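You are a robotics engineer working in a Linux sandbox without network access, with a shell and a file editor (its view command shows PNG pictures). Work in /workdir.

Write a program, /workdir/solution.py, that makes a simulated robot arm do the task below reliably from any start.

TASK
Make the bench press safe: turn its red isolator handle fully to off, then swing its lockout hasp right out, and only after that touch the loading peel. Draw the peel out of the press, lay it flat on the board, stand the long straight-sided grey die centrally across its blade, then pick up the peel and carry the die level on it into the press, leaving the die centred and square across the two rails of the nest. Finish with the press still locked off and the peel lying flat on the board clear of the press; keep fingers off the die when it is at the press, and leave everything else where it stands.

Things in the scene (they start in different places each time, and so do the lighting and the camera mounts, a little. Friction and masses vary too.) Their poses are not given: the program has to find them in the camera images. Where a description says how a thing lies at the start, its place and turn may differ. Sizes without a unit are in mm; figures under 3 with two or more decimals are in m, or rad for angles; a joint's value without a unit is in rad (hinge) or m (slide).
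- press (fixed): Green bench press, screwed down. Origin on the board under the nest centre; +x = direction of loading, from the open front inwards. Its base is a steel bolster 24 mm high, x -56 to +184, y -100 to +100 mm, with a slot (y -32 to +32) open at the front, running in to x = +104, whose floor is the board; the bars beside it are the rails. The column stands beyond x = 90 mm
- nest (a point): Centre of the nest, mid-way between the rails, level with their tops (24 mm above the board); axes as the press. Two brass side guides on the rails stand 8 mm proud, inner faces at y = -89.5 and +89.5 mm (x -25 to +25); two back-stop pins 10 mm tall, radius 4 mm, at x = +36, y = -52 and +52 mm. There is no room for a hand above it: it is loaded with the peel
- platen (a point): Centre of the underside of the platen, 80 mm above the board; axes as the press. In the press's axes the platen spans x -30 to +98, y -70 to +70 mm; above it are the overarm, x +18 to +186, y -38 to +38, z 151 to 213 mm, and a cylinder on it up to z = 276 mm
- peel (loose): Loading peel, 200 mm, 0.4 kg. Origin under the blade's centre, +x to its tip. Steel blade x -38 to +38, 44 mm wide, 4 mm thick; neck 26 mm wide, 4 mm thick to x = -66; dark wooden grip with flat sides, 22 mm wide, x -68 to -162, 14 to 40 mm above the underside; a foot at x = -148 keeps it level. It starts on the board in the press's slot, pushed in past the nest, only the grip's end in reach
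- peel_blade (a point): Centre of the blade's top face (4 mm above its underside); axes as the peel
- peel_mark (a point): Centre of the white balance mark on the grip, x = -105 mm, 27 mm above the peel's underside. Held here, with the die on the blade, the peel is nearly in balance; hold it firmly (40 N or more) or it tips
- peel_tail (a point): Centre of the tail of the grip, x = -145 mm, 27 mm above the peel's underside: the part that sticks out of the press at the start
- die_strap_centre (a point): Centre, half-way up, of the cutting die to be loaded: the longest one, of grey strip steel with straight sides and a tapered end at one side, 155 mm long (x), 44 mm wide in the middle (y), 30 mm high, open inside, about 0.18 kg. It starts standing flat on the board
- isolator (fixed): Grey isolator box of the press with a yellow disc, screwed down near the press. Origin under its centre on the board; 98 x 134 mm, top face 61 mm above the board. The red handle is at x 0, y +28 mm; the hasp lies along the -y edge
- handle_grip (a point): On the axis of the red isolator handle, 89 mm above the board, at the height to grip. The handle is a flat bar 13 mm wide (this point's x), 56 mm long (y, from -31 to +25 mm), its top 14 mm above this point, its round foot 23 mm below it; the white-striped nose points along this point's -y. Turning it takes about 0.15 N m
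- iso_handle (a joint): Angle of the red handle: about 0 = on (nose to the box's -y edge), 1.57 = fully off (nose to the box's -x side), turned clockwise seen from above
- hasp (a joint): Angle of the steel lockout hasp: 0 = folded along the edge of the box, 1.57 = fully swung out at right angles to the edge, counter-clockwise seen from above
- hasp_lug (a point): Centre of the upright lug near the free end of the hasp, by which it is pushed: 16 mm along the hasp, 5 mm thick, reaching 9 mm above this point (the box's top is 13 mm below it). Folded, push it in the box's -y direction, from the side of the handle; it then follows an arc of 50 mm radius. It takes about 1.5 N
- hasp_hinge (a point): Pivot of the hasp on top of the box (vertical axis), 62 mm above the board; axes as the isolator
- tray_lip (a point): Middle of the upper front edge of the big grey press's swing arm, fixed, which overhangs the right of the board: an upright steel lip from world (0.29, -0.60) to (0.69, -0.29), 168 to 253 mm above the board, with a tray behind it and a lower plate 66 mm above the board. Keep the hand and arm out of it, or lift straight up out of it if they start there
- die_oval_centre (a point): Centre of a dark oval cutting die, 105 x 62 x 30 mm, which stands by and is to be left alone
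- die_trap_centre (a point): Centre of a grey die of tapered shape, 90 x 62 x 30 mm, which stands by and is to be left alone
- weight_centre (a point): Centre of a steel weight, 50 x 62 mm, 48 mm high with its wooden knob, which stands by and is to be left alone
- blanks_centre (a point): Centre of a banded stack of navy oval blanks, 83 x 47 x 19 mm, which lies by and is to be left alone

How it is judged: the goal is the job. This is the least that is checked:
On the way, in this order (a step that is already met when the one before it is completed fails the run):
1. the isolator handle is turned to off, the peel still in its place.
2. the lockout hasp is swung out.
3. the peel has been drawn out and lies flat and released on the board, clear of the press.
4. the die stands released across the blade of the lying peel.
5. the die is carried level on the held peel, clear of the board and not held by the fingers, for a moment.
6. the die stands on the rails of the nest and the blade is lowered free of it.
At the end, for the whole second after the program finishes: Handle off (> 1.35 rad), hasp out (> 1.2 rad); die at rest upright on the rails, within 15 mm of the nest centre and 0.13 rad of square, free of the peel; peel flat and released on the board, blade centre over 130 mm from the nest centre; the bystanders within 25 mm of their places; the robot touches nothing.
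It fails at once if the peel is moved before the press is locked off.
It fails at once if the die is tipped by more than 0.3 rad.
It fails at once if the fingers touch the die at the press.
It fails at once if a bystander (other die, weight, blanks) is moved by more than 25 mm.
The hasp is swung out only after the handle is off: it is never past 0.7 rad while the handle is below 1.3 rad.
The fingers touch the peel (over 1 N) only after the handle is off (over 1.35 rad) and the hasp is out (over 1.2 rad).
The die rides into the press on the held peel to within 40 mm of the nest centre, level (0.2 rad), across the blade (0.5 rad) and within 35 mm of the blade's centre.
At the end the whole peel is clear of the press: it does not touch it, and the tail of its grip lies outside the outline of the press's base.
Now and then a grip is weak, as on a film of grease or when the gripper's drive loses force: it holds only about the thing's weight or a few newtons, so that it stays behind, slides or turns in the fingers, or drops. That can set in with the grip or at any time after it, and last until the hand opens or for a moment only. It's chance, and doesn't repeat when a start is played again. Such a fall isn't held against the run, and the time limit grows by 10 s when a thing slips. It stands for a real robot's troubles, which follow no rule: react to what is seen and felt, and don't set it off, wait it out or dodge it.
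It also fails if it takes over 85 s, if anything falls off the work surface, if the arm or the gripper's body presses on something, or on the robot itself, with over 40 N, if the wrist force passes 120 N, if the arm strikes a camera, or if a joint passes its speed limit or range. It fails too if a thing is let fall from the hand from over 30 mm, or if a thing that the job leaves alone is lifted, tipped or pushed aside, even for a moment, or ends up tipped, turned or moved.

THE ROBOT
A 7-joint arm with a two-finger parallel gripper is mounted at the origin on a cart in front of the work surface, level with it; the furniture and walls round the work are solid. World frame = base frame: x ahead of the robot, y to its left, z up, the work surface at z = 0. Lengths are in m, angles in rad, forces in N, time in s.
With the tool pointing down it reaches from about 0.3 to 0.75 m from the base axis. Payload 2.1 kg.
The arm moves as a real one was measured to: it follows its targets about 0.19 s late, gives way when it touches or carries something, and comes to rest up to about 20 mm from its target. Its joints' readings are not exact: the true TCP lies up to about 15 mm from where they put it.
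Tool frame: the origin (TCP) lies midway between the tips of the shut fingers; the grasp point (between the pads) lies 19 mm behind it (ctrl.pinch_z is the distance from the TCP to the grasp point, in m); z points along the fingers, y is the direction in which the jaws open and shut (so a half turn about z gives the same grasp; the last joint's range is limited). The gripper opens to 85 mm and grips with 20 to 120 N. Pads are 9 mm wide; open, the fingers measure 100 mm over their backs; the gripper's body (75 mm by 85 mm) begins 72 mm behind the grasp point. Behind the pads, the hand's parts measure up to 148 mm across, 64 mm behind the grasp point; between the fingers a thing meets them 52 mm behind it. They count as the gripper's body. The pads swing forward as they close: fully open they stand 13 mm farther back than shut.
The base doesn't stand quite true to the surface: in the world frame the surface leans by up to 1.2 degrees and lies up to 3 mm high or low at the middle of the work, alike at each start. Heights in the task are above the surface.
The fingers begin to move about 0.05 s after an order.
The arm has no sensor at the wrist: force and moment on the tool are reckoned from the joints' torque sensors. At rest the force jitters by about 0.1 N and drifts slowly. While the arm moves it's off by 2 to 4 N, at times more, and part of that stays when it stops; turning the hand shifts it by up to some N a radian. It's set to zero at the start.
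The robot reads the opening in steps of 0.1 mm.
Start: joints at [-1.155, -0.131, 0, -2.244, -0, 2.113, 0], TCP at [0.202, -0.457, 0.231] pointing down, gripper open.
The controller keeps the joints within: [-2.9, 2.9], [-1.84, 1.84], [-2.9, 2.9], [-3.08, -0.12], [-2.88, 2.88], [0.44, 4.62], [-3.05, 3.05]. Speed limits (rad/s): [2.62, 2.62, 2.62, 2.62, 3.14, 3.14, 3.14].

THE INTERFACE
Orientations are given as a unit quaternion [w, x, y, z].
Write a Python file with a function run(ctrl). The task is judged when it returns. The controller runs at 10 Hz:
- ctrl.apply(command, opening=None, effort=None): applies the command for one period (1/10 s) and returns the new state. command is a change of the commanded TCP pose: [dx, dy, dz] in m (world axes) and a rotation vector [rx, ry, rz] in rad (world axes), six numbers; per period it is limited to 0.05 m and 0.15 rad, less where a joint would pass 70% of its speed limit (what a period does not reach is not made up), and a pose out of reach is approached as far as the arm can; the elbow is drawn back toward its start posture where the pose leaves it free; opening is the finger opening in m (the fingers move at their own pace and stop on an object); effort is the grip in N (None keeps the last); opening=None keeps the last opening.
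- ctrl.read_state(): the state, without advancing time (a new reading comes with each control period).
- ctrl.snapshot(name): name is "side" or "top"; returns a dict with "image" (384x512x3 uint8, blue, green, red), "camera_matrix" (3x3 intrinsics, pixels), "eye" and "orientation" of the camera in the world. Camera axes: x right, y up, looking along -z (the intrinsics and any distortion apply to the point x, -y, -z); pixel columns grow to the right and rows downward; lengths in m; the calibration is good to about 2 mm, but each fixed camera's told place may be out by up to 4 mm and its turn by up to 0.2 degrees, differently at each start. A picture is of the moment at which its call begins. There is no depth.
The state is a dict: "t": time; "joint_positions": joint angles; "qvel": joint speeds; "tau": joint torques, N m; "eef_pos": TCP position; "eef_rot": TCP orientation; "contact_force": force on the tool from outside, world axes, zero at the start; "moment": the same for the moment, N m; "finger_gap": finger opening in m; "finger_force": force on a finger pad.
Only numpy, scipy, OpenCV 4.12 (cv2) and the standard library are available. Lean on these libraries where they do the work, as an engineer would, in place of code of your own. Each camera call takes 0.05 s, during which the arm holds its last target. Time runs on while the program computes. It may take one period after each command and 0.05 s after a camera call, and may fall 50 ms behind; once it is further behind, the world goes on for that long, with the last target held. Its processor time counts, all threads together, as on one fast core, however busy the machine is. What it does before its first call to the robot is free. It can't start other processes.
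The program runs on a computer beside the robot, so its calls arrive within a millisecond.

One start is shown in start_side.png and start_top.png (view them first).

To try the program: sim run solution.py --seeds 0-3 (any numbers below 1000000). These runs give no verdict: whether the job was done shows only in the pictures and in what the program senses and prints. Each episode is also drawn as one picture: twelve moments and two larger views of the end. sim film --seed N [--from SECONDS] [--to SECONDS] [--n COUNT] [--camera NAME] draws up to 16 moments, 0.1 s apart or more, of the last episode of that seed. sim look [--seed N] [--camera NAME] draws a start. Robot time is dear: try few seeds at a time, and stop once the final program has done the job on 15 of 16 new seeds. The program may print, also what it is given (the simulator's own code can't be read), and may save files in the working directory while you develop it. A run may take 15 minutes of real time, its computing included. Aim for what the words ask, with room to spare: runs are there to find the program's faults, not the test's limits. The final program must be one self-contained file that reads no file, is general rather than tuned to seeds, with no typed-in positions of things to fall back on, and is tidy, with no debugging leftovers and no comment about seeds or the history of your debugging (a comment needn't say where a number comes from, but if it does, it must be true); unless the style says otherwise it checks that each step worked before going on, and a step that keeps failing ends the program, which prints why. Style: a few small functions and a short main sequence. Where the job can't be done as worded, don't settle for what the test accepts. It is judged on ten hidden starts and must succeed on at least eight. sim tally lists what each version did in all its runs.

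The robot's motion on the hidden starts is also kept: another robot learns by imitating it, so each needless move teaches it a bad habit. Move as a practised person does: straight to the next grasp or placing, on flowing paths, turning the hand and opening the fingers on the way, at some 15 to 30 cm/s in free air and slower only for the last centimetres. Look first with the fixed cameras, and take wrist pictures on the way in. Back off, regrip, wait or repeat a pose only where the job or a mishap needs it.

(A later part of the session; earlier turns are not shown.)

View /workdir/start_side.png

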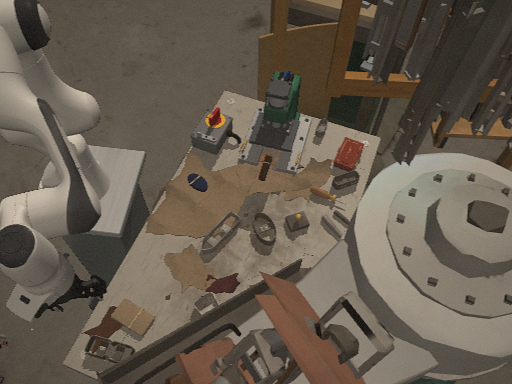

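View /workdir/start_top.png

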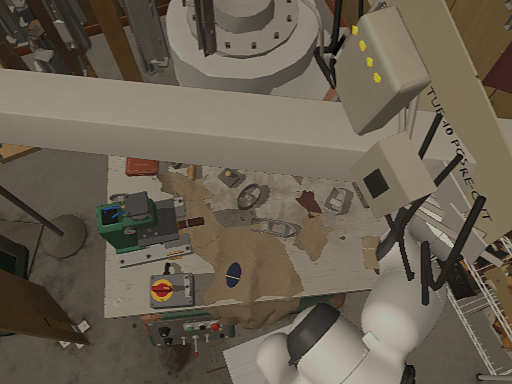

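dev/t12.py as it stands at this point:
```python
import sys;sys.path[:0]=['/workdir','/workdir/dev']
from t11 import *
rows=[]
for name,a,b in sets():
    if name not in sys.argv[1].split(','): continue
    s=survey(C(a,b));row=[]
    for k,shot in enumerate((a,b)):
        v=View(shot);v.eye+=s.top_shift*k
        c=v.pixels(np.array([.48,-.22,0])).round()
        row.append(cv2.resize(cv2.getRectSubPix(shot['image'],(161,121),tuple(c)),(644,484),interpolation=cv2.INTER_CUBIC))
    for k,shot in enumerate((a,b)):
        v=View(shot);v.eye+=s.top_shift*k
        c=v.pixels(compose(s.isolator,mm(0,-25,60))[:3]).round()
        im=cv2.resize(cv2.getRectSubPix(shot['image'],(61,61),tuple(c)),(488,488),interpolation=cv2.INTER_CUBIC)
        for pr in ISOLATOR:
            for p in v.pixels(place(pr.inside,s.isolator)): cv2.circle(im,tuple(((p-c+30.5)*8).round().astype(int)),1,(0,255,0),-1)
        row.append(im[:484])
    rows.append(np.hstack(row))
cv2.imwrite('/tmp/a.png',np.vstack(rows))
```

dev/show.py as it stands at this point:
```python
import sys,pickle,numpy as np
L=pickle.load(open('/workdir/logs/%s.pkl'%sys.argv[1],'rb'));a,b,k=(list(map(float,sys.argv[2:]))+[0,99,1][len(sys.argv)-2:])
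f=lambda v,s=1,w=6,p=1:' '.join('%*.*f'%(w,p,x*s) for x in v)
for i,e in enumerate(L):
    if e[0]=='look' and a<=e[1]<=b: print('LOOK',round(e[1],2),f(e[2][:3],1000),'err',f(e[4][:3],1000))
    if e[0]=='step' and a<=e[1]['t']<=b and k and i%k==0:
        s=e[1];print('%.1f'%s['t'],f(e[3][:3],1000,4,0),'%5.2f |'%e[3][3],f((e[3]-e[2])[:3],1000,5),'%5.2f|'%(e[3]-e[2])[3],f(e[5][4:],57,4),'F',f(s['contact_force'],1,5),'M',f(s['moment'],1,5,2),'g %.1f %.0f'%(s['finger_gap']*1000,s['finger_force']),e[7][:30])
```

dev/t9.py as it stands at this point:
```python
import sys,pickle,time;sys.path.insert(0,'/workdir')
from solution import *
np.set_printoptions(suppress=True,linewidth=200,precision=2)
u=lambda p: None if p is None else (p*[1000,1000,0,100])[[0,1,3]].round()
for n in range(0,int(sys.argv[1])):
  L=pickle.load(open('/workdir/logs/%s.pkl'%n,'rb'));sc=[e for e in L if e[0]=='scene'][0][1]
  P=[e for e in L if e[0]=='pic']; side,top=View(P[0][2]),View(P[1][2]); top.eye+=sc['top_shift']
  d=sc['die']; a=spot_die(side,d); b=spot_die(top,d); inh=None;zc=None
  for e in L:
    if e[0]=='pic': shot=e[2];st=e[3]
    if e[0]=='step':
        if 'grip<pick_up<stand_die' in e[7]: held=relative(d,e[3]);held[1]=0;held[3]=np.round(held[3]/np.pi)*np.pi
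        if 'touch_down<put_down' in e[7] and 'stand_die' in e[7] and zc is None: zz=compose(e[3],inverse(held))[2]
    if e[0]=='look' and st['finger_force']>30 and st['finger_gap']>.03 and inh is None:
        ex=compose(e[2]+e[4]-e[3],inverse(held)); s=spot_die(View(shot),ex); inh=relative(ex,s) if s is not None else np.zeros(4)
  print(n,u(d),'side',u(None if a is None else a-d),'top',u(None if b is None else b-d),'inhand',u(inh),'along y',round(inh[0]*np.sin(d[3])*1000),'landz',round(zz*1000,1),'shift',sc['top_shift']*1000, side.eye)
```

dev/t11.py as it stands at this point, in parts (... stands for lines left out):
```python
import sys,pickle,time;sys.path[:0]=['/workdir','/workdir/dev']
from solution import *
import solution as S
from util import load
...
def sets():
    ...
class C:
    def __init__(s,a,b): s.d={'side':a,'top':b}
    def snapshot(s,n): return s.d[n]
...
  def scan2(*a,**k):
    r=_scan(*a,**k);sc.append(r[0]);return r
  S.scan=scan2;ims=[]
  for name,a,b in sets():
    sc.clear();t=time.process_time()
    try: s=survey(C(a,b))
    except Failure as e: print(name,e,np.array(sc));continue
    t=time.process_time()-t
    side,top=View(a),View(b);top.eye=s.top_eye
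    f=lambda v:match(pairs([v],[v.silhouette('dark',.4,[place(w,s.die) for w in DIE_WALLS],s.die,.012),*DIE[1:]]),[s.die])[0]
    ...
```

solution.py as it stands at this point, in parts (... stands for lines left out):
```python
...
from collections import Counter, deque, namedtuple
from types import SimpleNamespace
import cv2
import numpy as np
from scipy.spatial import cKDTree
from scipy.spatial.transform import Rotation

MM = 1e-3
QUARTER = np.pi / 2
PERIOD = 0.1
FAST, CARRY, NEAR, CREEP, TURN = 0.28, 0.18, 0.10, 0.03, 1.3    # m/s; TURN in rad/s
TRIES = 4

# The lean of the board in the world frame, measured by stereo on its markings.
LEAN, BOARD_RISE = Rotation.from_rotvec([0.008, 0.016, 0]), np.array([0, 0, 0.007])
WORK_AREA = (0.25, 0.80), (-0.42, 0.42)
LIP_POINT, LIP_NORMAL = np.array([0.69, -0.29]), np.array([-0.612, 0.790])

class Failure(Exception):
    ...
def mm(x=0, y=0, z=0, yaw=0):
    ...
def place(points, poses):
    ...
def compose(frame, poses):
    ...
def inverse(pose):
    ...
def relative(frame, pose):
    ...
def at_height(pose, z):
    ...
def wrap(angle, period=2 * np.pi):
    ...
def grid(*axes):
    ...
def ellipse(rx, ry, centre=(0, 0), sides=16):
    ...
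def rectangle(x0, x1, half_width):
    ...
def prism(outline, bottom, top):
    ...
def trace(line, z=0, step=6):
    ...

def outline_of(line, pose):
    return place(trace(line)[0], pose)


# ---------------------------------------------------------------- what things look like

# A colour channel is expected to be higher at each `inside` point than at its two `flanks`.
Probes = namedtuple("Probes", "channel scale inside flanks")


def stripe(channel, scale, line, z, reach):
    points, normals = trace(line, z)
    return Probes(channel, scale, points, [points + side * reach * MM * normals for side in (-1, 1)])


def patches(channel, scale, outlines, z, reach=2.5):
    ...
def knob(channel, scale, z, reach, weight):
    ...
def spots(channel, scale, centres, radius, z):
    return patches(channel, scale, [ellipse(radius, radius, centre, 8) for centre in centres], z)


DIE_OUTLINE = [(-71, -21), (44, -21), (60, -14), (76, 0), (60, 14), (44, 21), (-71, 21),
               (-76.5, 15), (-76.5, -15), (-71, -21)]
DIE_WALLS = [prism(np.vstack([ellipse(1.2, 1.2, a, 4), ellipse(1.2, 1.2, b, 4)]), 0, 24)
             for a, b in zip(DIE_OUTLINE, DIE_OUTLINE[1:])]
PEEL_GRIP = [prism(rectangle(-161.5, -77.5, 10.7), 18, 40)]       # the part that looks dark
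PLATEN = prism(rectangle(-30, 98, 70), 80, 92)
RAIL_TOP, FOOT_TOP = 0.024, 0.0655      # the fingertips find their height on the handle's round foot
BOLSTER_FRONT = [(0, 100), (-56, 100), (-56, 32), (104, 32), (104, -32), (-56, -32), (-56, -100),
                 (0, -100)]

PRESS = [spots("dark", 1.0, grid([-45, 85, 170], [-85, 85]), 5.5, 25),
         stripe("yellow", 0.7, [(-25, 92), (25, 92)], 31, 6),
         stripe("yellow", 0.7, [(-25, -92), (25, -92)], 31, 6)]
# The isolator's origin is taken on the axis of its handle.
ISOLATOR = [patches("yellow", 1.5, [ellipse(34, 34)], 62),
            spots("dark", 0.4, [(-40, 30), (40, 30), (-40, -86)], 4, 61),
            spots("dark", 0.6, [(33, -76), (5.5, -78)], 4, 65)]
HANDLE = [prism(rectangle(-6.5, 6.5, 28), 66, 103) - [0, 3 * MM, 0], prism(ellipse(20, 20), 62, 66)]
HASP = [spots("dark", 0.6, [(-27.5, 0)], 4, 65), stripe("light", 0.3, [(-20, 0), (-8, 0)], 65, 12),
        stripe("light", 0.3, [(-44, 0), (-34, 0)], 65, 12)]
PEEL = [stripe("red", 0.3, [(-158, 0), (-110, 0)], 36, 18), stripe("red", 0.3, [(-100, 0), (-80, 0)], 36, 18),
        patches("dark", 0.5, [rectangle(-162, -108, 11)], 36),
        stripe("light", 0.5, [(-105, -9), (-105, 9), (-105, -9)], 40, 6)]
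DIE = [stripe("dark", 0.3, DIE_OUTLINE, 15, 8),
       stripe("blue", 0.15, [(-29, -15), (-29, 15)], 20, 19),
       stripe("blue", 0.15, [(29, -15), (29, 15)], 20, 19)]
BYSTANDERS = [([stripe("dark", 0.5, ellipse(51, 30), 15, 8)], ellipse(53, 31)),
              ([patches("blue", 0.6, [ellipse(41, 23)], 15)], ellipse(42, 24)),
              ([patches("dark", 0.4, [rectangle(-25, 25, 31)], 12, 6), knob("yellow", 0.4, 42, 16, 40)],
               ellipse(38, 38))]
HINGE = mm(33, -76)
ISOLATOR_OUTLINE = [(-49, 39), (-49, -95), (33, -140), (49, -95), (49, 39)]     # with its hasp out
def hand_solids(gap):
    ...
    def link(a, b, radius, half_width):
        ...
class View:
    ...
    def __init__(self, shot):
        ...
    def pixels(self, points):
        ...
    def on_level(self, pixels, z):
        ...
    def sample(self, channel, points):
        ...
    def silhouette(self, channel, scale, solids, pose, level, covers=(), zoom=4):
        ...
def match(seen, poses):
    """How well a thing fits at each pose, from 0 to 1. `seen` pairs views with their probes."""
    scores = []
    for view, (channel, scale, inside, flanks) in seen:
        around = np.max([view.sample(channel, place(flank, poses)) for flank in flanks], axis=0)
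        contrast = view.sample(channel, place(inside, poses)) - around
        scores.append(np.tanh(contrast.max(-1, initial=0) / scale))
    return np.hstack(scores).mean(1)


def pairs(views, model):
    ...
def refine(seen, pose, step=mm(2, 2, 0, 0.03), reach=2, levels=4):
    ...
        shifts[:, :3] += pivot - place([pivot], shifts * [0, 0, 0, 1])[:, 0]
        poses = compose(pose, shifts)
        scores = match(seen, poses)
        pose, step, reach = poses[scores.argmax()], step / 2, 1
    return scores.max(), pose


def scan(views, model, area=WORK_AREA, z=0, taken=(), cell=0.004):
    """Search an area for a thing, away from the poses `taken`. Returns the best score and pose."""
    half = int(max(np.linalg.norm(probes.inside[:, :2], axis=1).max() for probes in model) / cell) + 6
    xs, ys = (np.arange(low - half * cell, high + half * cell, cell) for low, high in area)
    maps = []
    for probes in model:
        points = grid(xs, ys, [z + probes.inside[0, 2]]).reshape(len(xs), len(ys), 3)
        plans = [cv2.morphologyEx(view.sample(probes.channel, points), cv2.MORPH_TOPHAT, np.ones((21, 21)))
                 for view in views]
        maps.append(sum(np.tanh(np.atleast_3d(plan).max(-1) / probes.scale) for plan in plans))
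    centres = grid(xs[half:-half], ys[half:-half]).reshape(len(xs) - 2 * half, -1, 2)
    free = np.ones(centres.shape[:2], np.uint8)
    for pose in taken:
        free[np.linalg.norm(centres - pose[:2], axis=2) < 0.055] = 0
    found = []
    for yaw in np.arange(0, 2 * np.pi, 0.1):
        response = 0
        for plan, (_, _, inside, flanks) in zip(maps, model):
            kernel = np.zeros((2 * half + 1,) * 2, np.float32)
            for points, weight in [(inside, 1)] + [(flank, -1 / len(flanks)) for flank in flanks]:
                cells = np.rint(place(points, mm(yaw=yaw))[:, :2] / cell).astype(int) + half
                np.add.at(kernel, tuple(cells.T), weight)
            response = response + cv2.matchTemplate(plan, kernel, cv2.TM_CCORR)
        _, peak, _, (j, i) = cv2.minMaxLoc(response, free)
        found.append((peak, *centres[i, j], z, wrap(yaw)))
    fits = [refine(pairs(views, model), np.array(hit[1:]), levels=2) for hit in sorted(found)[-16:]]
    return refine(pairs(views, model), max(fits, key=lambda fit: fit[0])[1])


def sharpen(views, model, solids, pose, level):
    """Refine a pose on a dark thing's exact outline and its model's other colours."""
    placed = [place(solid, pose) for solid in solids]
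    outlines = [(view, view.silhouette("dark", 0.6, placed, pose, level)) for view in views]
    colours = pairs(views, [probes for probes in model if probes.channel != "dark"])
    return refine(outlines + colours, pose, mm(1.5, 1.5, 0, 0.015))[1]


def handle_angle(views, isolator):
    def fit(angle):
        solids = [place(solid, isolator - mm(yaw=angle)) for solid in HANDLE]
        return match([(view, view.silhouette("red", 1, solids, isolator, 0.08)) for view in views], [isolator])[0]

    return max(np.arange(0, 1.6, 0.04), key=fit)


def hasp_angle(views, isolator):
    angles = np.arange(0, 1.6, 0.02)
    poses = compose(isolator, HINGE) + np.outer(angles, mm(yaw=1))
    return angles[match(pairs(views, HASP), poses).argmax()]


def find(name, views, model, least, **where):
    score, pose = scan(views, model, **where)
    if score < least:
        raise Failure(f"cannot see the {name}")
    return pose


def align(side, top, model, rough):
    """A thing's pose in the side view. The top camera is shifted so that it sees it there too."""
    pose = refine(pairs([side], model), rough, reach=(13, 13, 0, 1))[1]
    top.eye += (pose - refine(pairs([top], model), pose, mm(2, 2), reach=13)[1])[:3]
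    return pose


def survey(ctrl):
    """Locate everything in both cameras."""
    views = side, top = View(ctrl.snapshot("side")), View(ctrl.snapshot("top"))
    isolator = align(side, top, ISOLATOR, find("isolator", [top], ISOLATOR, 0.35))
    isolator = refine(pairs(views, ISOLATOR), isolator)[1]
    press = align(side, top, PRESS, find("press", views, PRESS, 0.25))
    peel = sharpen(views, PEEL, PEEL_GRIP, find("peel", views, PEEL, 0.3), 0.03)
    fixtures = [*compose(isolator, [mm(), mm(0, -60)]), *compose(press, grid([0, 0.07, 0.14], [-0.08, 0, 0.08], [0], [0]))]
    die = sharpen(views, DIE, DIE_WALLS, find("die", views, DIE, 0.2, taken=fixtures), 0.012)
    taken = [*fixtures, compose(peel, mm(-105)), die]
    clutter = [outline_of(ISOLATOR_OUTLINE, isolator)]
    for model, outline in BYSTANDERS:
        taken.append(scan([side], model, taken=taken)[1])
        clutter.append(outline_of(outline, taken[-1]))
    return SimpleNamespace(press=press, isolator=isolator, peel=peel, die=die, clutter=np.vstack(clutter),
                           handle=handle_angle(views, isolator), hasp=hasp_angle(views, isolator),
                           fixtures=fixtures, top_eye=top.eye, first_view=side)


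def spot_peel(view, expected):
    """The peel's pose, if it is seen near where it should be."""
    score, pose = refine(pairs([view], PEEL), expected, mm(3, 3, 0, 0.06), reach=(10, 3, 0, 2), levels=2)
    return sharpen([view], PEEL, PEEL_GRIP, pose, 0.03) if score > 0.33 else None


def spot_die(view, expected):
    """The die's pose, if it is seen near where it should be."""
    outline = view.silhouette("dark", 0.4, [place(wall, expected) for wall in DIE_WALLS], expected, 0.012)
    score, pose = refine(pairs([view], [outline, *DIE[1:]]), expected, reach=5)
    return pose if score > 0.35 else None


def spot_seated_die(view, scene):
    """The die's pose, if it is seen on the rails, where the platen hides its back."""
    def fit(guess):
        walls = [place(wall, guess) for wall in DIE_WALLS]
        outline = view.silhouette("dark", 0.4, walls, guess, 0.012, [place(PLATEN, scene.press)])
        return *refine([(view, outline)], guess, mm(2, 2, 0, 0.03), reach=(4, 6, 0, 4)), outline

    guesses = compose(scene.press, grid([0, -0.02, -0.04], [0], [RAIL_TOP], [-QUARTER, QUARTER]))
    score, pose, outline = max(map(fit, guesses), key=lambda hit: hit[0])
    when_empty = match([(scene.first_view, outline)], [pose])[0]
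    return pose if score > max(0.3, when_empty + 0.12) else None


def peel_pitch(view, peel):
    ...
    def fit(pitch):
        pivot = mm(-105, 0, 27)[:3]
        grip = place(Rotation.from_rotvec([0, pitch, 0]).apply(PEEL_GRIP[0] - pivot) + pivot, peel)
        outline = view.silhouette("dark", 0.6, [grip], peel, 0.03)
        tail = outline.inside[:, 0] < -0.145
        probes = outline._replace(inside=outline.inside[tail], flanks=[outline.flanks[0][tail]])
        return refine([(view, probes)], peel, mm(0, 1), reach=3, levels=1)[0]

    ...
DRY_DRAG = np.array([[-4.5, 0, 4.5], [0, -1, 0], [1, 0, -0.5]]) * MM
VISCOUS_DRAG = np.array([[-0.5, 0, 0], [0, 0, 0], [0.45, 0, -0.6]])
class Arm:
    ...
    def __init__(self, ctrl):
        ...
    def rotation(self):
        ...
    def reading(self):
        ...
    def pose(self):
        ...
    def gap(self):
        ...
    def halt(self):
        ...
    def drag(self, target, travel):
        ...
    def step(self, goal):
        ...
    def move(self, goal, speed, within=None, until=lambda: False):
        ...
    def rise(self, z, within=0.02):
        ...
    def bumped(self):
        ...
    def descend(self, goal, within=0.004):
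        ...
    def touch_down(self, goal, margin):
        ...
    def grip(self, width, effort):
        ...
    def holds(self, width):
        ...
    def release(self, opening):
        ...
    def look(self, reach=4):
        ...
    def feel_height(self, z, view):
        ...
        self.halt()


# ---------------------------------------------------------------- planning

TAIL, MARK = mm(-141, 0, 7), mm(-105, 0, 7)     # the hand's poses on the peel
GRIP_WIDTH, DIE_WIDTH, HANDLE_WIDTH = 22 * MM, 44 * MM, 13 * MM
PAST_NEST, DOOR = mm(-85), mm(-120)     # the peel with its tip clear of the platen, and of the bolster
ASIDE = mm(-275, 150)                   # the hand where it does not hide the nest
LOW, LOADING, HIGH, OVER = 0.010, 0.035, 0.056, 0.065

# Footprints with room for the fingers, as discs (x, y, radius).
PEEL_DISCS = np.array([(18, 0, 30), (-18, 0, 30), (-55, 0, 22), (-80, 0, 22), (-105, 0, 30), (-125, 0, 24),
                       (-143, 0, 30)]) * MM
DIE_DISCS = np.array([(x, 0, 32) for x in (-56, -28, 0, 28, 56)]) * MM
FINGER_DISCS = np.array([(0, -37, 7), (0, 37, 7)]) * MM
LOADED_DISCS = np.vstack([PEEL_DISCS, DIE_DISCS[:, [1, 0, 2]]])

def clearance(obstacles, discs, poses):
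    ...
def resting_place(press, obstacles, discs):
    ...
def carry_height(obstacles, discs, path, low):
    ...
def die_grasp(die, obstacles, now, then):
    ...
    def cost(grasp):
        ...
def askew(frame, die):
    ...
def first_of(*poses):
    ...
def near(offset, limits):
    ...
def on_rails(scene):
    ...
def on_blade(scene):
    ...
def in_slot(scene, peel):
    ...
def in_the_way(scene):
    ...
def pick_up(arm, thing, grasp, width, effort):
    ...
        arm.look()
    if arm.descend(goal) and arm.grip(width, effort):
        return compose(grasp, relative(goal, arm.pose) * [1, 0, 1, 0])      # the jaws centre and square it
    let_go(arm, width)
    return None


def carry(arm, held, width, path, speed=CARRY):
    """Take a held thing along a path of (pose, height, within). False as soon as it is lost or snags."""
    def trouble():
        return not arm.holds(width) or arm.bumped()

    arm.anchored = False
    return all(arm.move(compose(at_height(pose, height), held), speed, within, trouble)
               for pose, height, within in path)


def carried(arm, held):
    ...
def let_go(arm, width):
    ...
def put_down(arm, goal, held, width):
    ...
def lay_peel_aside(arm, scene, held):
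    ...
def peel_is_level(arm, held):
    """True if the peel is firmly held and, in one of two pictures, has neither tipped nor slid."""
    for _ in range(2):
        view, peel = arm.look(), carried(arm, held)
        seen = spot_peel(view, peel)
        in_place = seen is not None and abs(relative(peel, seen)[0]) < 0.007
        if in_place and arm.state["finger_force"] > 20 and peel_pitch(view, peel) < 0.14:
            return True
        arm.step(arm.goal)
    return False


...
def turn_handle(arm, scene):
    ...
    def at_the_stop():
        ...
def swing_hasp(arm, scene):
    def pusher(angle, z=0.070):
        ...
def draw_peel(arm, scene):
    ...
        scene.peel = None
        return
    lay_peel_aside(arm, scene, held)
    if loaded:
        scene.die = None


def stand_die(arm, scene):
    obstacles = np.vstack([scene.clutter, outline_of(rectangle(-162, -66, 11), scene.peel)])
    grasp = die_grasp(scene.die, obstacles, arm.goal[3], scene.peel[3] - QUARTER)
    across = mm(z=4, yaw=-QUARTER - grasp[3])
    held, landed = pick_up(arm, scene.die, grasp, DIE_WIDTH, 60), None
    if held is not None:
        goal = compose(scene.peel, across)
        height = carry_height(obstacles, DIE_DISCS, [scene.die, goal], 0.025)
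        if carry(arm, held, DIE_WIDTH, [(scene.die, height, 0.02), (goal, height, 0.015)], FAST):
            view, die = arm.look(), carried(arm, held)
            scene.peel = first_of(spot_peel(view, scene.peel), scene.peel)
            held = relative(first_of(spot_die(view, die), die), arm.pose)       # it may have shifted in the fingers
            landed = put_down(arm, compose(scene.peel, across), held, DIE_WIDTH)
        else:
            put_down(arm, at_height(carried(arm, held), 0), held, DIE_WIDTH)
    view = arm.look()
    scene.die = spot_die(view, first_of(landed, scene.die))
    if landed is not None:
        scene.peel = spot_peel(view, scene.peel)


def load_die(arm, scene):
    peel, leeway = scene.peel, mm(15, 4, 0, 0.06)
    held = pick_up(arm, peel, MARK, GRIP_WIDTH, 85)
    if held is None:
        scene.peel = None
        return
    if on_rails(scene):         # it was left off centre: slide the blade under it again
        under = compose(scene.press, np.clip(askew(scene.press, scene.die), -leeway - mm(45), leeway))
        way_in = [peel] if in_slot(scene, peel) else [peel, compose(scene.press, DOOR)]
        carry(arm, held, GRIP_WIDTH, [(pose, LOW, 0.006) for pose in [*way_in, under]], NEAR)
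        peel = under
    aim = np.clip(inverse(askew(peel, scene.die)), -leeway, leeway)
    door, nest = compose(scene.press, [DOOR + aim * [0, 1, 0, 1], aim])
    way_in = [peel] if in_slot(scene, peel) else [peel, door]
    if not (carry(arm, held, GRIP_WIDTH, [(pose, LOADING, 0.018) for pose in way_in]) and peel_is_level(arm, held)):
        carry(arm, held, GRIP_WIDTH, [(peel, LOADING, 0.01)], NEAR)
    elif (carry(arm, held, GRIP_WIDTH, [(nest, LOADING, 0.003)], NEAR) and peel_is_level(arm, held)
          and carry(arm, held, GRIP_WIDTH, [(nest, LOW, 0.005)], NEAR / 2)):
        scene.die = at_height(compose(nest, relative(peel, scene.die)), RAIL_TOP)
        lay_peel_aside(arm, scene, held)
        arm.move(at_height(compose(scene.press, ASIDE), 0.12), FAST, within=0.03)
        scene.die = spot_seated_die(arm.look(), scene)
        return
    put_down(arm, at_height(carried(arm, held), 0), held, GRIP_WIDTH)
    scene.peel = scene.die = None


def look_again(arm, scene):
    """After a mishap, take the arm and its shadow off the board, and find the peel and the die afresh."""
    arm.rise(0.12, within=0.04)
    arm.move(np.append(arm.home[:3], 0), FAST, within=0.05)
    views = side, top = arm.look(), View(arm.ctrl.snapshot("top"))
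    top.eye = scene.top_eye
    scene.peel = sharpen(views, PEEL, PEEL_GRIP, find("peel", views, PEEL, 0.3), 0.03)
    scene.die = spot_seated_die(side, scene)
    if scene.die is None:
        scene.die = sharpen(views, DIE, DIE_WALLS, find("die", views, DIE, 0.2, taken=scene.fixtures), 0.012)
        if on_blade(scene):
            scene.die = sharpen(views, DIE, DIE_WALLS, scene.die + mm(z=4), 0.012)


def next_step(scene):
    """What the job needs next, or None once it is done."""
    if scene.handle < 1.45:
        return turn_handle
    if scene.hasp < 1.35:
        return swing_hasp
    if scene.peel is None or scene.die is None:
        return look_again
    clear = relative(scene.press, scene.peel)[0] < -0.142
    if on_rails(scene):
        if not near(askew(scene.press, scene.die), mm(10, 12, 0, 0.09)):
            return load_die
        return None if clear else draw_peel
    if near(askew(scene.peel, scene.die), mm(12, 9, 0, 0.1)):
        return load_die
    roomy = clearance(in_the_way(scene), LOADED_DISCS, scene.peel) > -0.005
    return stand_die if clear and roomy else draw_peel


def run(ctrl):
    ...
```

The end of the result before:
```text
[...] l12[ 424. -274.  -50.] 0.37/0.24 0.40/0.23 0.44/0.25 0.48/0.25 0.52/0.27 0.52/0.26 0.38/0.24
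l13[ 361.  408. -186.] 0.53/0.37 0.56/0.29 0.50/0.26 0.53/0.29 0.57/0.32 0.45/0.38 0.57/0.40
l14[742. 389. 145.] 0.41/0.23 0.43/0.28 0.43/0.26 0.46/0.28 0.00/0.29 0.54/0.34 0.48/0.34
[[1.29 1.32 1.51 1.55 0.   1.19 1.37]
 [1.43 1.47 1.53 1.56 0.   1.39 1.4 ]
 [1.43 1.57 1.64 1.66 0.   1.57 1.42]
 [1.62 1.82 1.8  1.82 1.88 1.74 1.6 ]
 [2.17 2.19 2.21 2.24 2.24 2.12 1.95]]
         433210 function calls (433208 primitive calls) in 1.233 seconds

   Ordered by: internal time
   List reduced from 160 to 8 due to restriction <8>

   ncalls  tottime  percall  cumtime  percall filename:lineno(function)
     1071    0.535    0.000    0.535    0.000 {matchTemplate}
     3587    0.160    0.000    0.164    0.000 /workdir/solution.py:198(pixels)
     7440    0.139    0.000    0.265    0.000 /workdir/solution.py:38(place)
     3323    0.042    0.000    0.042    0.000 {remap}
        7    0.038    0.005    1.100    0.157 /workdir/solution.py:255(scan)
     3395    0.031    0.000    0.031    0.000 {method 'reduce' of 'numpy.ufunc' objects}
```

```bash
cd /workdir && cat > dev/t15.py <<'EOF'
import sys;sys.path[:0]=['/workdir','/workdir/dev']
from t11 import *
from multiprocessing import Pool
import inspect
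src=inspect.getsource(scan).split('    fits =')[0]+'    return found\n'
src=src.replace('def scan(','def coarse(K,N,').replace('/ probes.scale','/ probes.scale/K').replace('(21, 21)','(N,N) if probes.channel=="steel" else (21,21)')
exec(src)
S.DIE[0]=stripe('steel',.3,DIE_OUTLINE,15,9)
V=[(1,21),(2,21),(3,21),(1,5),(1,7),(2,5),(2,7),(1,3)]
def job(x):
    name,a,b=x;cv2.setNumThreads(1)
    s=survey(C(a,b));side,top=View(a),View(b);top.eye=s.top_eye;o=[]
    for K,N in V:
        f=np.array(coarse(K,N,[side,side,top],DIE,taken=s.fixtures));g=np.array(coarse(K,N,[side,side,top],DIE,taken=[*s.fixtures,*compose(s.die,[mm(-30),mm(30)])]))
        ok=(np.linalg.norm(f[:,1:3]-s.die[:2],axis=1)<.008)&(abs(wrap(f[:,4]-s.die[3]))<.11)
        o.append(f[ok,0].max(initial=0)/g[:,0].max())
    return o
with Pool(4) as p: R=np.array(p.map(job,list(sets())))
print(V);print(np.sort(R,0)[[0,1,2,3,5,10,24]])
EOF
OMP_NUM_THREADS=1 python3 dev/t15.py
```

```text
[(1, 21), (2, 21), (3, 21), (1, 5), (1, 7), (2, 5), (2, 7), (1, 3)]
[[0.84 1.05 0.95 1.42 1.25 1.27 1.2  1.05]
 [0.88 1.19 1.03 1.54 1.38 1.39 1.39 1.24]
 [1.11 1.22 1.1  1.65 1.43 1.52 1.48 1.35]
 [1.14 1.26 1.22 1.76 1.45 1.56 1.52 1.38]
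 [1.21 1.4  1.24 1.81 1.53 1.68 1.61 1.6 ]
 [1.32 1.65 1.61 2.   1.8  1.88 1.83 1.88]
 [1.63 1.89 1.87 2.24 2.14 2.2  2.11 2.2 ]]
```

```bash
cd /workdir && python3 - <<'EOF'
s=open('solution.py').read()
def rep(a,b):
    global s
    assert s.count(a)==1,(s.count(a),a)
    s=s.replace(a,b)
rep('''# A colour channel is expected to be higher at each `inside` point than at its two `flanks`.
Probes = namedtuple("Probes", "channel scale inside flanks")
''','''# A colour channel should be higher at each `inside` point than at its `flanks`, by about `scale`,
# on a feature no wider than `breadth`.
Probes = namedtuple("Probes", "channel scale inside flanks breadth", defaults=[0.08])
''')
rep('''    return Probes(channel, scale, points, [points + side * reach * MM * normals for side in (-1, 1)])
''','''    flanks = [points + side * reach * MM * normals for side in (-1, 1)]
    return Probes(channel, scale, points, flanks, 2 * reach * MM)
''')
rep('''        plans = [cv2.morphologyEx(view.sample(probes.channel, points), cv2.MORPH_TOPHAT, np.ones((21, 21)))
                 for view in views]
''','''        window = np.ones((round(probes.breadth / cell) | 1,) * 2)
        plans = [cv2.morphologyEx(view.sample(probes.channel, points), cv2.MORPH_TOPHAT, window) for view in views]
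''')
rep("for plan, (_, _, inside, flanks) in zip(maps, model):","for plan, (_, _, inside, flanks, _) in zip(maps, model):")
rep("for view, (channel, scale, inside, flanks) in seen:","for view, (channel, scale, inside, flanks, _) in seen:")
rep('stripe("dark", 0.3, DIE_OUTLINE, 15, 8)','stripe("steel", 0.3, DIE_OUTLINE, 15, 9)')
rep("sorted(found)[-16:]","sorted(found)[-10:]")
open('solution.py','w').write(s)
EOF
cat > dev/t16.py <<'EOF'
import sys,pickle,os;sys.path.insert(0,'/workdir')
from solution import *
np.set_printoptions(suppress=True,linewidth=200,precision=3)
u=lambda p:' '.join('%3d'%x for x in (p*[1000,1000,0,100])[[0,1,3]].round())
def sp(view,exp):
    o=[]
    for ch in 'dark','steel':
        s2,p2=refine(pairs([view],[view.silhouette(ch,.4,[place(w,exp) for w in DIE_WALLS],exp,.012),*DIE[1:]]),exp,reach=5)
        o.append('%.2f %s'%(s2,u(relative(exp,p2))))
    return ' / '.join(o)
def seat(view,first,press):
  o=[]
  for v in view,first: v.channels['any']=cv2.merge([v.channels['dark'],v.channels['light']])
  for ch in 'dark','steel','any':
    def fit(guess):
        outline = view.silhouette(ch, 0.4, [place(wall, guess) for wall in DIE_WALLS], guess, 0.012, [place(PLATEN, press)])
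        return *refine([(view, outline)], guess, mm(2, 2, 0, 0.03), reach=(4, 6, 0, 4)), outline
    score, pose, outline = max(map(fit, compose(press, grid([0, -0.02, -0.04], [0], [RAIL_TOP], [-QUARTER, QUARTER]))), key=lambda hit: hit[0])
    o.append('%.2f(%.2f) %s'%(score,match([(first, outline)], [pose])[0],u(askew(press,pose))))
  return ' / '.join(o)
out=[]
for n in range(2,len(os.listdir('/workdir/logs'))):
  L=pickle.load(open('/workdir/logs/%s.pkl'%n,'rb'));sc=[e for e in L if e[0]=='scene'][0][1];done=0;first=View([e for e in L if e[0]=='pic'][0][2]);last=None
  for e in L:
    if e[0]=='pic' and e[1]=='side': shot=e[2];st=e[3]
    if e[0]=='step':
        last=e
        if 'grip<pick_up<stand_die' in e[7] and not done: held=relative(sc['die'],e[3]);held[1]=0;held[3]=np.round(held[3]/np.pi)*np.pi
        if 'touch_down<put_down' in e[7] and 'stand' in e[7]: land=compose(e[3],inverse(held))
    if e[0]=='look':
        if st['finger_force']>30 and st['finger_gap']>.03 and not done: a=sp(View(shot),compose(e[2]+e[4]-e[3],inverse(held)));hov=View(shot)
        if 'put_down' in last[7] and 'stand_die' in last[7] and not done: done=1;print(n,'hand',a,'  blade',sp(View(shot),at_height(land,.004)),'  gone',sp(hov,sc['die']))
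        if 'look_again' in last[7]: out.append('%d again %s'%(n,seat(View(shot),first,sc['press'])))
    if e[0]=='end': out.append('%d end   %s'%(n,seat(View(e[1]),first,sc['press'])))
print('\n'.join(out))
EOF
OMP_NUM_THREADS=1 python3 dev/t16.py
```

```text
2 hand 0.58  -4   1  -2 / 0.68  -4   1  -2   blade 0.58  -4   0  -1 / 0.66  -4   0  -2   gone 0.11  10 -10  -4 / 0.15   1 -10  10
3 hand 0.71   2   2   1 / 0.76   0   3   0   blade 0.76   0   1   0 / 0.81  -1   1   1   gone 0.12   0   7   1 / 0.15  -4   6   2
4 hand 0.69  -3  -1   2 / 0.72  -3  -1   2   blade 0.73  -4  -2   3 / 0.74  -3  -1   3   gone 0.11   3   9   0 / 0.13   3   9  -2
5 hand 0.62  -2   0  -1 / 0.67  -2  -1  -1   blade 0.66  -1   0   0 / 0.71  -3  -1  -1   gone 0.12   6  -9  -6 / 0.22 -12 -11   7
6 hand 0.58   3   1   1 / 0.61   2   1   2   blade 0.60   3   0   2 / 0.62   3   0   2   gone 0.11  -6  -9   4 / 0.15  -6 -10  10
7 hand 0.61  -2   0   2 / 0.66  -2   0   2   blade 0.63  -2   0   1 / 0.66  -3   0   2   gone 0.13  -3 -11   2 / 0.19  -1  12  18
8 hand 0.57   3  -3  -3 / 0.64   2  -3  -3   blade 0.63   3  -1  -1 / 0.67   1  -1  -2   gone 0.18   7  11 -18 / 0.23   4   9 -16
9 hand 0.57  -2   0  -2 / 0.63  -1   0  -2   blade 0.62  -1   2  -3 / 0.67  -2   1  -2   gone 0.05   6  -8 -17 / 0.10   8  10 -18
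10 hand 0.62   2   0   0 / 0.65   2   0   0   blade 0.66   3   1  -1 / 0.71   3   1  -1   gone 0.12  -1  -8  16 / 0.15   0  -8  15
11 hand 0.54  -8   1  -9 / 0.69  -7   2  -9   blade 0.60  -8   1  -6 / 0.77  -9   2  -7   gone 0.08  11  13  18 / 0.15  11  13  18
12 hand 0.58   9  -2  -4 / 0.67   8  -2  -4   blade 0.55   9   0  -2 / 0.66   8  -1  -3   gone 0.08  -1  -5  -8 / 0.10  -1  -6  -6
13 hand 0.62   8  -2  -2 / 0.67   8  -2  -2   blade 0.66   8   0   1 / 0.70   9  -1  -1   gone 0.12   7   7  14 / 0.18   7   7  15
14 hand 0.64  -1   1  -5 / 0.73  -2   0  -6   blade 0.67   0   2  -5 / 0.77  -4   1  -6   gone 0.14  -8   7  12 / 0.26  -1  10  16
15 hand 0.75   2   4   0 / 0.78   2   5   0   blade 0.71   3   5   0 / 0.75   4   5   0   gone 0.13  10  -6 -16 / 0.18 -12  -2  12
16 hand 0.66   4   1   1 / 0.72   4   1   1   blade 0.73   4   0   2 / 0.75   4   0   1   gone 0.09  10  -8 -18 / 0.13  10  -8  -3
17 hand 0.53  -1  -1   1 / 0.70   0  -1   1   blade 0.53   0   1   0 / 0.68   0   0   1   gone 0.11   8  12  15 / 0.19   1   4  14
18 hand 0.50   4   0  -4 / 0.67   3   0  -4   blade 0.54   3   0  -2 / 0.73   3   0  -1   gone 0.16   6   4  -2 / 0.21   4   3   2
2 end   0.26(0.32)  -7   4   9 / 0.31(0.35) -54  -8   5 / 0.38(0.37)  -1   3  -8
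3 end   0.28(0.27) -15   6   7 / 0.30(0.29) -12   6   4 / 0.35(0.34)   9   5  -2
4 end   0.28(0.22) -54  10   1 / 0.30(0.16) -11   2  12 / 0.40(0.34) -45  -9  12
5 end   0.29(0.19) -10  -3   3 / 0.33(0.25) -10  -4   4 / 0.41(0.24) -10  -4   4
6 end   0.25(0.27) -14   9   0 / 0.28(0.34) -48 -10  -7 / 0.33(0.28) -37  -9   6
7 end   0.35(0.11) -13  -6  11 / 0.39(0.17)  -9  -6   4 / 0.41(0.26) -13  -6  13
8 end   0.62(0.24)  -2   5  -3 / 0.63(0.27)  -2   4  -3 / 0.65(0.33)  -2   3  -2
9 again 0.33(0.33)  -6   1   5 / 0.41(0.39)  -6   9   6 / 0.40(0.42) -11   1   0
9 end   0.53(0.07)   1   4   0 / 0.55(0.15)   1   4   0 / 0.57(0.16)   0   2   0
10 again 0.30(0.30)  -5   9  -9 / 0.37(0.35)  -6  -9  -9 / 0.41(0.44)  -9   9  12
10 end   0.70(0.09)  -3   1  -3 / 0.71(0.12)  -3   1  -3 / 0.73(0.18)  -3   1  -3
11 again 0.55(0.12)  -2   8 -13 / 0.63(0.23)  -2   8 -13 / 0.58(0.24)  -2   8 -13
11 end   0.47(0.13)   1   7   1 / 0.55(0.29)   1   9   2 / 0.56(0.26)   0  10   2
12 end   0.44(0.07)  -3   0  -2 / 0.46(0.20)  -3 -10  -2 / 0.46(0.13)  -2   1  -1
13 end   0.72(0.12)  -4   1  -1 / 0.73(0.44)  -6   0  -1 / 0.74(0.25)  -4   1  -2
14 end   0.71(0.06)  -3   3   0 / 0.71(0.11)  -3   3   0 / 0.73(0.15)  -3   3   0
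15 end   0.67(0.07)   1   1  -3 / 0.67(0.12)   1   1  -3 / 0.69(0.19)   1   1  -3
16 end   0.75(0.03)   0   2  -2 / 0.76(0.12)   0   2  -2 / 0.78(0.16)   0   2  -2
17 again 0.28(0.30)  -6  10   6 / 0.36(0.41)  -6   9   6 / 0.34(0.39)  13   1 -11
17 end   0.28(0.18) -47   6   9 / 0.36(0.27)   1   9  12 / 0.43(0.38)  13   1 -10
18 again 0.35(0.36)  -6  -2  -3 / 0.38(0.38)  -7   9  -9 / 0.38(0.39)  -7  -1  -9
18 end   0.51(0.12)  -4   2  -3 / 0.56(0.33)  -6   2   0 / 0.55(0.20)  -4   2  -3
```

```bash
cd /workdir && python3 - <<'EOF'
s=open('solution.py').read()
def rep(a,b):
    global s
    assert s.count(a)==1,(s.count(a),a)
    s=s.replace(a,b)
def between(a,b,new):
    global s
    i=s.index(a);j=s.index(b,i);s=s[:i]+new+s[j:]
between('def sharpen(','def handle_angle','''def find(name, views, model, least, taken=()):
    score, pose = scan(views, model, taken)
    if score < least:
        raise Failure(f"cannot see the {name}")
    return pose


def fit_peel(views, guess):
    """Refine the peel's pose on the exact outline of its grip, and on its colours."""
    outlines = [(view, view.silhouette("dark", 0.6, [place(PEEL_GRIP, guess)], guess, 0.03)) for view in views]
    return refine(outlines + pairs(views, PEEL[1:]), guess, mm(1.5, 1.5, 0, 0.015))[1]


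def fit_die(view, guess, reach=2):
    """Refine the die's pose on the exact outline of its walls, and on its cross plates."""
    outline = view.silhouette("steel", 0.4, [place(wall, guess) for wall in DIE_WALLS], guess, 0.012)
    return refine(pairs([view], [outline, *DIE[1:]]), guess, reach=reach)


def find_peel(views):
    return fit_peel(views, find("peel", views, PEEL, 0.3))


def find_die(side, top, taken):
    """The side view counts double, as a beam hides part of the board from the top camera."""
    return fit_die(side, find("die", [side, side, top], DIE, 0.37, taken))[1]


''')
between('def find(name, views, model, least, **where)','def align(','')
rep('''PEEL = [stripe("red", 0.3, [(-158, 0), (-110, 0)], 36, 18), stripe("red", 0.3, [(-100, 0), (-80, 0)], 36, 18),
        patches("dark", 0.5, [rectangle(-162, -108, 11)], 36),
''','''PEEL = [patches("dark", 0.5, [rectangle(-162, -108, 11)], 36),
        stripe("red", 0.3, [(-158, 0), (-110, 0)], 36, 18),
        stripe("red", 0.3, [(-100, 0), (-80, 0)], 36, 18),
''')
rep('PEEL_GRIP = [prism(rectangle(-161.5, -77.5, 10.7), 18, 40)]  ','PEEL_GRIP = prism(rectangle(-161.5, -77.5, 10.7), 18, 40)')
rep('PEEL_GRIP[0]','PEEL_GRIP')
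rep('''def scan(views, model, area=WORK_AREA, z=0, taken=(), cell=0.004):
    """Search an area for a thing,''','''def scan(views, model, taken=(), cell=0.004):
    """Search the board for a thing,''')
rep("for low, high in area)","for low, high in WORK_AREA)")
rep("[z + probes.inside[0, 2]]","[probes.inside[0, 2]]")
rep("*centres[i, j], z, wrap(yaw)","*centres[i, j], 0, wrap(yaw)")
between('    peel = sharpen(views, PEEL','def spot_peel','''    fixtures = [*compose(isolator, [mm(), mm(0, -60)]),
                *compose(press, grid([0, 0.07, 0.14], [-0.08, 0, 0.08], [0], [0]))]
    peel, die = find_peel(views), find_die(side, top, fixtures)
    clutter = [outline_of(ISOLATOR_OUTLINE, isolator)]
    for model, outline in BYSTANDERS:
        fixtures.append(scan([side], model, [*fixtures, compose(peel, MARK), die])[1])
        clutter.append(outline_of(outline, fixtures[-1]))
    return SimpleNamespace(press=press, isolator=isolator, peel=peel, die=die,
                           handle=handle_angle(views, isolator), hasp=hasp_angle(views, isolator),
                           fixtures=fixtures, clutter=np.vstack(clutter), top_eye=top.eye, first_view=side)


''')
rep("return sharpen([view], PEEL, PEEL_GRIP, pose, 0.03) if","return fit_peel([view], pose) if")
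between('    outline = view.silhouette("dark", 0.4, [place(wall, expected)','def spot_seated','''    score, pose = fit_die(view, expected, reach=5)
    return pose if score > 0.42 else None


''')
between('    scene.peel = sharpen(views','def next_step','''    scene.peel, scene.die = find_peel(views), spot_seated_die(side, scene)
    if scene.die is None:
        scene.die = find_die(side, top, scene.fixtures)
        if on_blade(scene):
            scene.die = fit_die(side, scene.die + mm(z=4))[1]


''')
rep('''PAST_NEST, DOOR = mm(-85), mm(-120)     # the peel with its tip clear of the platen, and of the bolster
''','''PAST_NEST, DOOR = mm(-85), mm(-120)     # the peel with its tip clear of the platen, and of the bolster
PORCH = mm(-150)                        # the peel where a die that slides off it can still be picked up
''')
rep('''def carry(arm, held, width, path, speed=CARRY):
    """Take a held thing along a path of (pose, height, within). False as soon as it is lost or snags."""
    def trouble():
        return not arm.holds(width) or arm.bumped()
''','''def carry(arm, held, width, path, speed=CARRY, least_grip=0):
    """Take a held thing along a path of (pose, height, within). False as soon as it is lost or snags."""
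    def trouble():
        return not arm.holds(width) or arm.state["finger_force"] < least_grip or arm.bumped()
''')
rep('arm.state["finger_force"] > 20 and','arm.state["finger_force"] > FIRM and')
rep('''LOW, LOADING, HIGH, OVER = 0.010, 0.035, 0.056, 0.065
''','''LOW, LOADING, HIGH, OVER = 0.010, 0.035, 0.056, 0.065
FIRM = 25                               # N on a pad, below which the grip has gone slack
''')
between('    door, nest = compose(scene.press','        scene.die = at_height(compose(nest','''    porch, nest = compose(scene.press, [PORCH + aim * [0, 1, 0, 1], aim])
    lift = [(pose, LOADING, 0.018) for pose in ([peel] if in_slot(scene, peel) else [peel, porch])]
    if (carry(arm, held, GRIP_WIDTH, lift, least_grip=FIRM) and peel_is_level(arm, held)
            and carry(arm, held, GRIP_WIDTH, [(nest, LOADING, 0.003)], STEADY) and peel_is_level(arm, held)
            and carry(arm, held, GRIP_WIDTH, [(nest, LOW, 0.005)], NEAR / 2)):
''')
rep('''FAST, CARRY, NEAR, CREEP, TURN = 0.28, 0.18, 0.10, 0.03, 1.3    # m/s; TURN in rad/s
''','''FAST, CARRY, STEADY, NEAR, CREEP = 0.28, 0.18, 0.12, 0.10, 0.03     # m/s
TURN = 1.3                                                          # rad/s
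''')
rep('''def stand_die(arm, scene):
''','''def stand_die(arm, scene):
    if near(relative(scene.press, scene.die)[:2], [0.1, 0.15]):
        raise Failure("the die lies too close to the press for the fingers")
''')
open('solution.py','w').write(s)
EOF
sed -i "s/silhouette('dark'/silhouette('steel'/" dev/t11.py; OMP_NUM_THREADS=1 python3 dev/t11.py
```

```text
d0 [0.64 0.5  0.67 0.52 0.65 0.61 0.68] die [ 556. -238.  -19.] sil 0.63 0.50 h 0.04 0.10 peel [52.  2.  1.] press [594. 205. 141.] 0.59 t 1.01
d1 [0.62 0.51 0.72 0.56 0.69 0.74 0.72] die [681. -98. 304.] sil 0.74 0.28 h 0.00 0.10 peel [49. -2.  0.] press [590. 190. 167.] 0.58 t 1.00
d2 [0.65 0.48 0.71 0.53 0.67 0.77 0.63] die [624. -96. -68.] sil 0.69 0.39 h 0.04 0.08 peel [50.  2. -3.] press [580. 208. 143.] 0.54 t 1.00
d3 [0.71 0.59 0.65 0.71 0.87 0.8  0.71] die [ 521. -213.  193.] sil 0.65 0.74 h 0.08 0.02 peel [42. -1. -3.] press [572. 196. 158.] 0.69 t 0.98
d4 [0.65 0.53 0.57 0.58 0.8  0.47 0.7 ] die [ 652. -170.   -9.] sil 0.79 0.25 h 0.04 0.02 peel [50. -2. -4.] press [610. 212. 143.] 0.60 t 0.99
d5 [0.69 0.56 0.7  0.6  0.72 0.66 0.72] die [502. -89. 287.] sil 0.73 0.34 h 0.00 0.12 peel [43. -0. -0.] press [571. 225. 166.] 0.65 t 1.00
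d6 [0.66 0.54 0.58 0.77 0.88 0.75 0.71] die [ 389. -277.  272.] sil 0.77 0.57 h 0.08 0.08 peel [55.  0. -2.] press [597. 209. 152.] 0.67 t 1.02
d7 [0.68 0.52 0.57 0.62 0.73 0.55 0.62] die [ 525. -254.  243.] sil 0.66 0.52 h 0.00 0.12 peel [44.  3.  2.] press [594. 231. 148.] 0.57 t 1.04
d8 [0.72 0.57 0.59 0.76 0.67 0.47 0.63] die [ 592. -156.    0.] sil 0.77 0.80 h 0.00 0.06 peel [53.  0. -0.] press [582. 227. 165.] 0.63 t 1.00
d9 [0.69 0.51 0.62 0.76 0.54 0.51 0.64] die [ 638. -156.   69.] sil 0.72 0.70 h 0.00 0.16 peel [52. -3.  2.] press [567. 204. 160.] 0.58 t 0.98
d10 [0.58 0.43 0.61 0.54 0.59 0.42 0.67] die [ 478. -156.  250.] sil 0.52 0.39 h 0.04 0.04 peel [47. -1.  4.] press [611. 207. 145.] 0.51 t 0.98
d11 [0.64 0.48 0.57 0.54 0.47 0.49 0.63] die [ 442. -186. -169.] sil 0.47 0.71 h 0.08 0.06 peel [42.  1. -4.] press [572. 215. 141.] 0.52 t 0.96
d12 [0.64 0.59 0.65 0.82 0.82 0.75 0.57] die [ 513. -170. -271.] sil 0.83 0.84 h 0.00 0.02 peel [45. -3. -5.] press [573. 233. 146.] 0.68 t 0.98
d13 [0.62 0.56 0.6  0.85 0.78 0.57 0.71] die [ 426. -265.  280.] sil 0.85 0.65 h 0.04 0.10 peel [41. -2. -2.] press [563. 208. 166.] 0.66 t 0.99
d14 [0.71 0.58 0.68 0.64 0.84 0.68 0.74] die [ 398. -286.  215.] sil 0.58 0.64 h 0.08 0.06 peel [42. -0. -2.] press [594. 227. 153.] 0.64 t 0.98
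d15 [0.63 0.54 0.59 0.72 0.54 0.62 0.67] die [ 417. -240.   -3.] sil 0.68 0.59 h 0.00 0.08 peel [49. -6. -3.] press [598. 227. 142.] 0.65 t 0.91
d16 [0.69 0.57 0.63 0.59 0.58 0.73 0.72] die [ 632. -210. -214.] sil 0.65 0.46 h 0.08 0.02 peel [49. -3.  3.] press [595. 205. 152.] 0.67 t 0.96
d17 [0.66 0.51 0.68 0.8  0.81 0.73 0.71] die [ 454. -221. -280.] sil 0.74 0.74 h 0.00 0.12 peel [44. -2.  0.] press [604. 191. 152.] 0.63 t 0.96
d18 [0.69 0.56 0.65 0.67 0.74 0.77 0.69] die [ 574. -195. -243.] sil 0.79 0.49 h 0.04 0.04 peel [54. -0. -1.] press [583. 228. 143.] 0.63 t 0.98
d19 [0.55 0.55 0.65 0.77 0.76 0.6  0.67] die [ 411. -252.  161.] sil 0.74 0.75 h 0.04 0.10 peel [45.  2.  0.] press [587. 232. 142.] 0.65 t 0.98
d20 [0.6  0.56 0.69 0.83 0.9  0.74 0.68] die [ 436. -266.   12.] sil 0.81 0.68 h 0.04 0.08 peel [46. -3. -1.] press [598. 229. 156.] 0.65 t 0.94
d21 [0.61 0.55 0.66 0.61 0.5  0.63 0.64] die [ 401. -207. -228.] sil 0.64 0.29 h 0.08 0.04 peel [51.  1.  3.] press [582. 235. 142.] 0.58 t 0.97
d22 [0.62 0.52 0.7  0.6  0.74 0.64 0.68] die [536. -67.   3.] sil 0.71 0.62 h 0.00 0.14 peel [44. -1.  2.] press [583. 220. 161.] 0.59 t 0.99
d23 [0.67 0.57 0.66 0.81 0.86 0.68 0.73] die [ 448. -195. -190.] sil 0.76 0.78 h 0.04 0.12 peel [48.  0. -1.] press [598. 226. 146.] 0.63 t 1.03
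d24 [0.68 0.52 0.58 0.79 0.79 0.47 0.64] die [ 359. -278.  118.] sil 0.69 0.67 h 0.00 0.08 peel [50. -0. -0.] press [619. 221. 159.] 0.57 t 1.03
d25 [0.68 0.57 0.68 0.45 0.61 0.72 0.56] die [ 489. -230. -139.] sil 0.51 0.57 h 0.00 0.16 peel [40. -3. -2.] press [589. 230. 147.] 0.62 t 0.99
d26 [0.63 0.53 0.69 0.62 0.45 0.81 0.67] die [ 439. -130. -185.] sil 0.63 0.48 h 0.08 0.10 peel [46. -3. -3.] press [609. 204. 146.] 0.60 t 1.00
d27 [0.54 0.47 0.59 0.57 0.5  0.56 0.64] die [ 373. -262.  -46.] sil 0.68 0.48 h 0.00 0.12 peel [53. -4.  2.] press [609. 211. 150.] 0.55 t 1.02
d28 [0.65 0.55 0.67 0.54 0.5  0.64 0.65] die [ 390. -197.  -11.] sil 0.55 0.57 h 0.08 0.14 peel [52. -1. -3.] press [575. 213. 159.] 0.61 t 0.97
d29 [0.65 0.52 0.61 0.62 0.69 0.5  0.65] die [ 498. -108.   -3.] sil 0.71 0.59 h 0.04 0.10 peel [42.  2.  2.] press [582. 221. 140.] 0.58 t 0.98
d30 [0.59 0.53 0.66 0.73 0.78 0.75 0.58] die [ 379. -321. -153.] sil 0.71 0.75 h 0.08 0.06 peel [52.  3. -3.] press [581. 214. 155.] 0.58 t 0.99
d31 [0.73 0.54 0.63 0.56 0.42 0.52 0.58] die [ 646. -182. -276.] sil 0.71 0.38 h 0.08 0.16 peel [51.  2. -4.] press [570. 242. 143.] 0.61 t 0.99
d32 [0.6  0.51 0.68 0.53 0.28 0.55 0.63] die [ 435. -222.  270.] sil 0.56 0.55 h 0.12 0.14 peel [44.  5.  1.] press [586. 211. 161.] 0.55 t 1.01
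d33 [0.62 0.46 0.57 0.7  0.36 0.49 0.61] die [ 528. -143.   98.] sil 0.66 0.71 h 0.00 0.10 peel [51. -0. -3.] press [565. 201. 152.] 0.51 t 1.02
d34 [0.6  0.51 0.64 0.7  0.68 0.54 0.69] die [ 500. -212. -211.] sil 0.68 0.75 h 0.00 0.12 peel [45.  2. -4.] press [591. 220. 153.] 0.61 t 0.95
d35 [0.63 0.45 0.57 0.66 0.73 0.51 0.63] die [ 657. -133. -296.] sil 0.80 0.43 h 0.00 0.06 peel [48.  0. -0.] press [607. 219. 155.] 0.52 t 1.00
d36 [0.65 0.41 0.53 0.58 0.43 0.55 0.62] die [ 495. -182.  282.] sil 0.69 0.29 h 0.04 0.06 peel [41. -2. -1.] press [604. 239. 145.] 0.41 t 0.99
d37 [0.69 0.51 0.68 0.71 0.7  0.55 0.71] die [ 522. -197.  198.] sil 0.69 0.66 h 0.08 0.10 peel [55. -4. -1.] press [578. 187. 141.] 0.55 t 0.99
d38 [0.64 0.57 0.7  0.76 0.84 0.74 0.76] die [ 509. -187. -172.] sil 0.79 0.81 h 0.04 0.04 peel [51.  2. -3.] press [575. 189. 157.] 0.65 t 0.96
d39 [0.69 0.54 0.75 0.69 0.55 0.77 0.59] die [ 364. -231.  310.] sil 0.68 0.55 h 0.04 0.00 peel [51.  0.  2.] press [576. 211. 153.] 0.62 t 0.99
d40 [0.61 0.54 0.6  0.66 0.74 0.45 0.66] die [655. -73. 230.] sil 0.76 0.40 h 0.04 0.12 peel [51. -0.  2.] press [584. 211. 165.] 0.61 t 0.95
l12 [0.67 0.46 0.55 0.44 0.54 0.46 0.56] die [ 639. -138. -127.] sil 0.52 0.21 h 0.00 0.02 peel [51. -1.  0.] press [572. 206. 150.] 0.50 t 1.01
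l13 [0.69 0.51 0.71 0.5  0.86 0.73 0.7 ] die [ 554. -209. -134.] sil 0.45 0.60 h 0.00 0.08 peel [53.  1. -1.] press [571. 206. 141.] 0.62 t 0.99
l14 [0.67 0.54 0.7  0.43 0.64 0.76 0.77] die [ 585. -253.  270.] sil 0.53 0.34 h 0.04 0.18 peel [47. -3. -4.] press [602. 205. 143.] 0.61 t 0.99
l15 [0.51 0.48 0.66 0.77 0.83 0.71 0.67] die [555. -47. -70.] sil 0.80 0.56 h 0.04 0.00 peel [56. -0.  2.] press [604. 213. 142.] 0.62 t 0.99
l16 [0.72 0.58 0.71 0.73 0.83 0.75 0.72] die [ 438. -208.  -35.] sil 0.78 0.53 h 0.00 0.00 peel [45. -1. -2.] press [573. 195. 146.] 0.67 t 0.97
l17 [0.64 0.6  0.66 0.58 0.56 0.49 0.71] die [ 511. -205. -246.] sil 0.51 0.63 h 0.00 0.14 peel [54. -4. -4.] press [615. 188. 155.] 0.63 t 0.97
l18 [0.62 0.54 0.67 0.74 0.8  0.7  0.73] die [ 485. -246. -230.] sil 0.76 0.69 h 0.00 0.10 peel [46.  1. -1.] press [603. 222. 144.] 0.63 t 0.95
```

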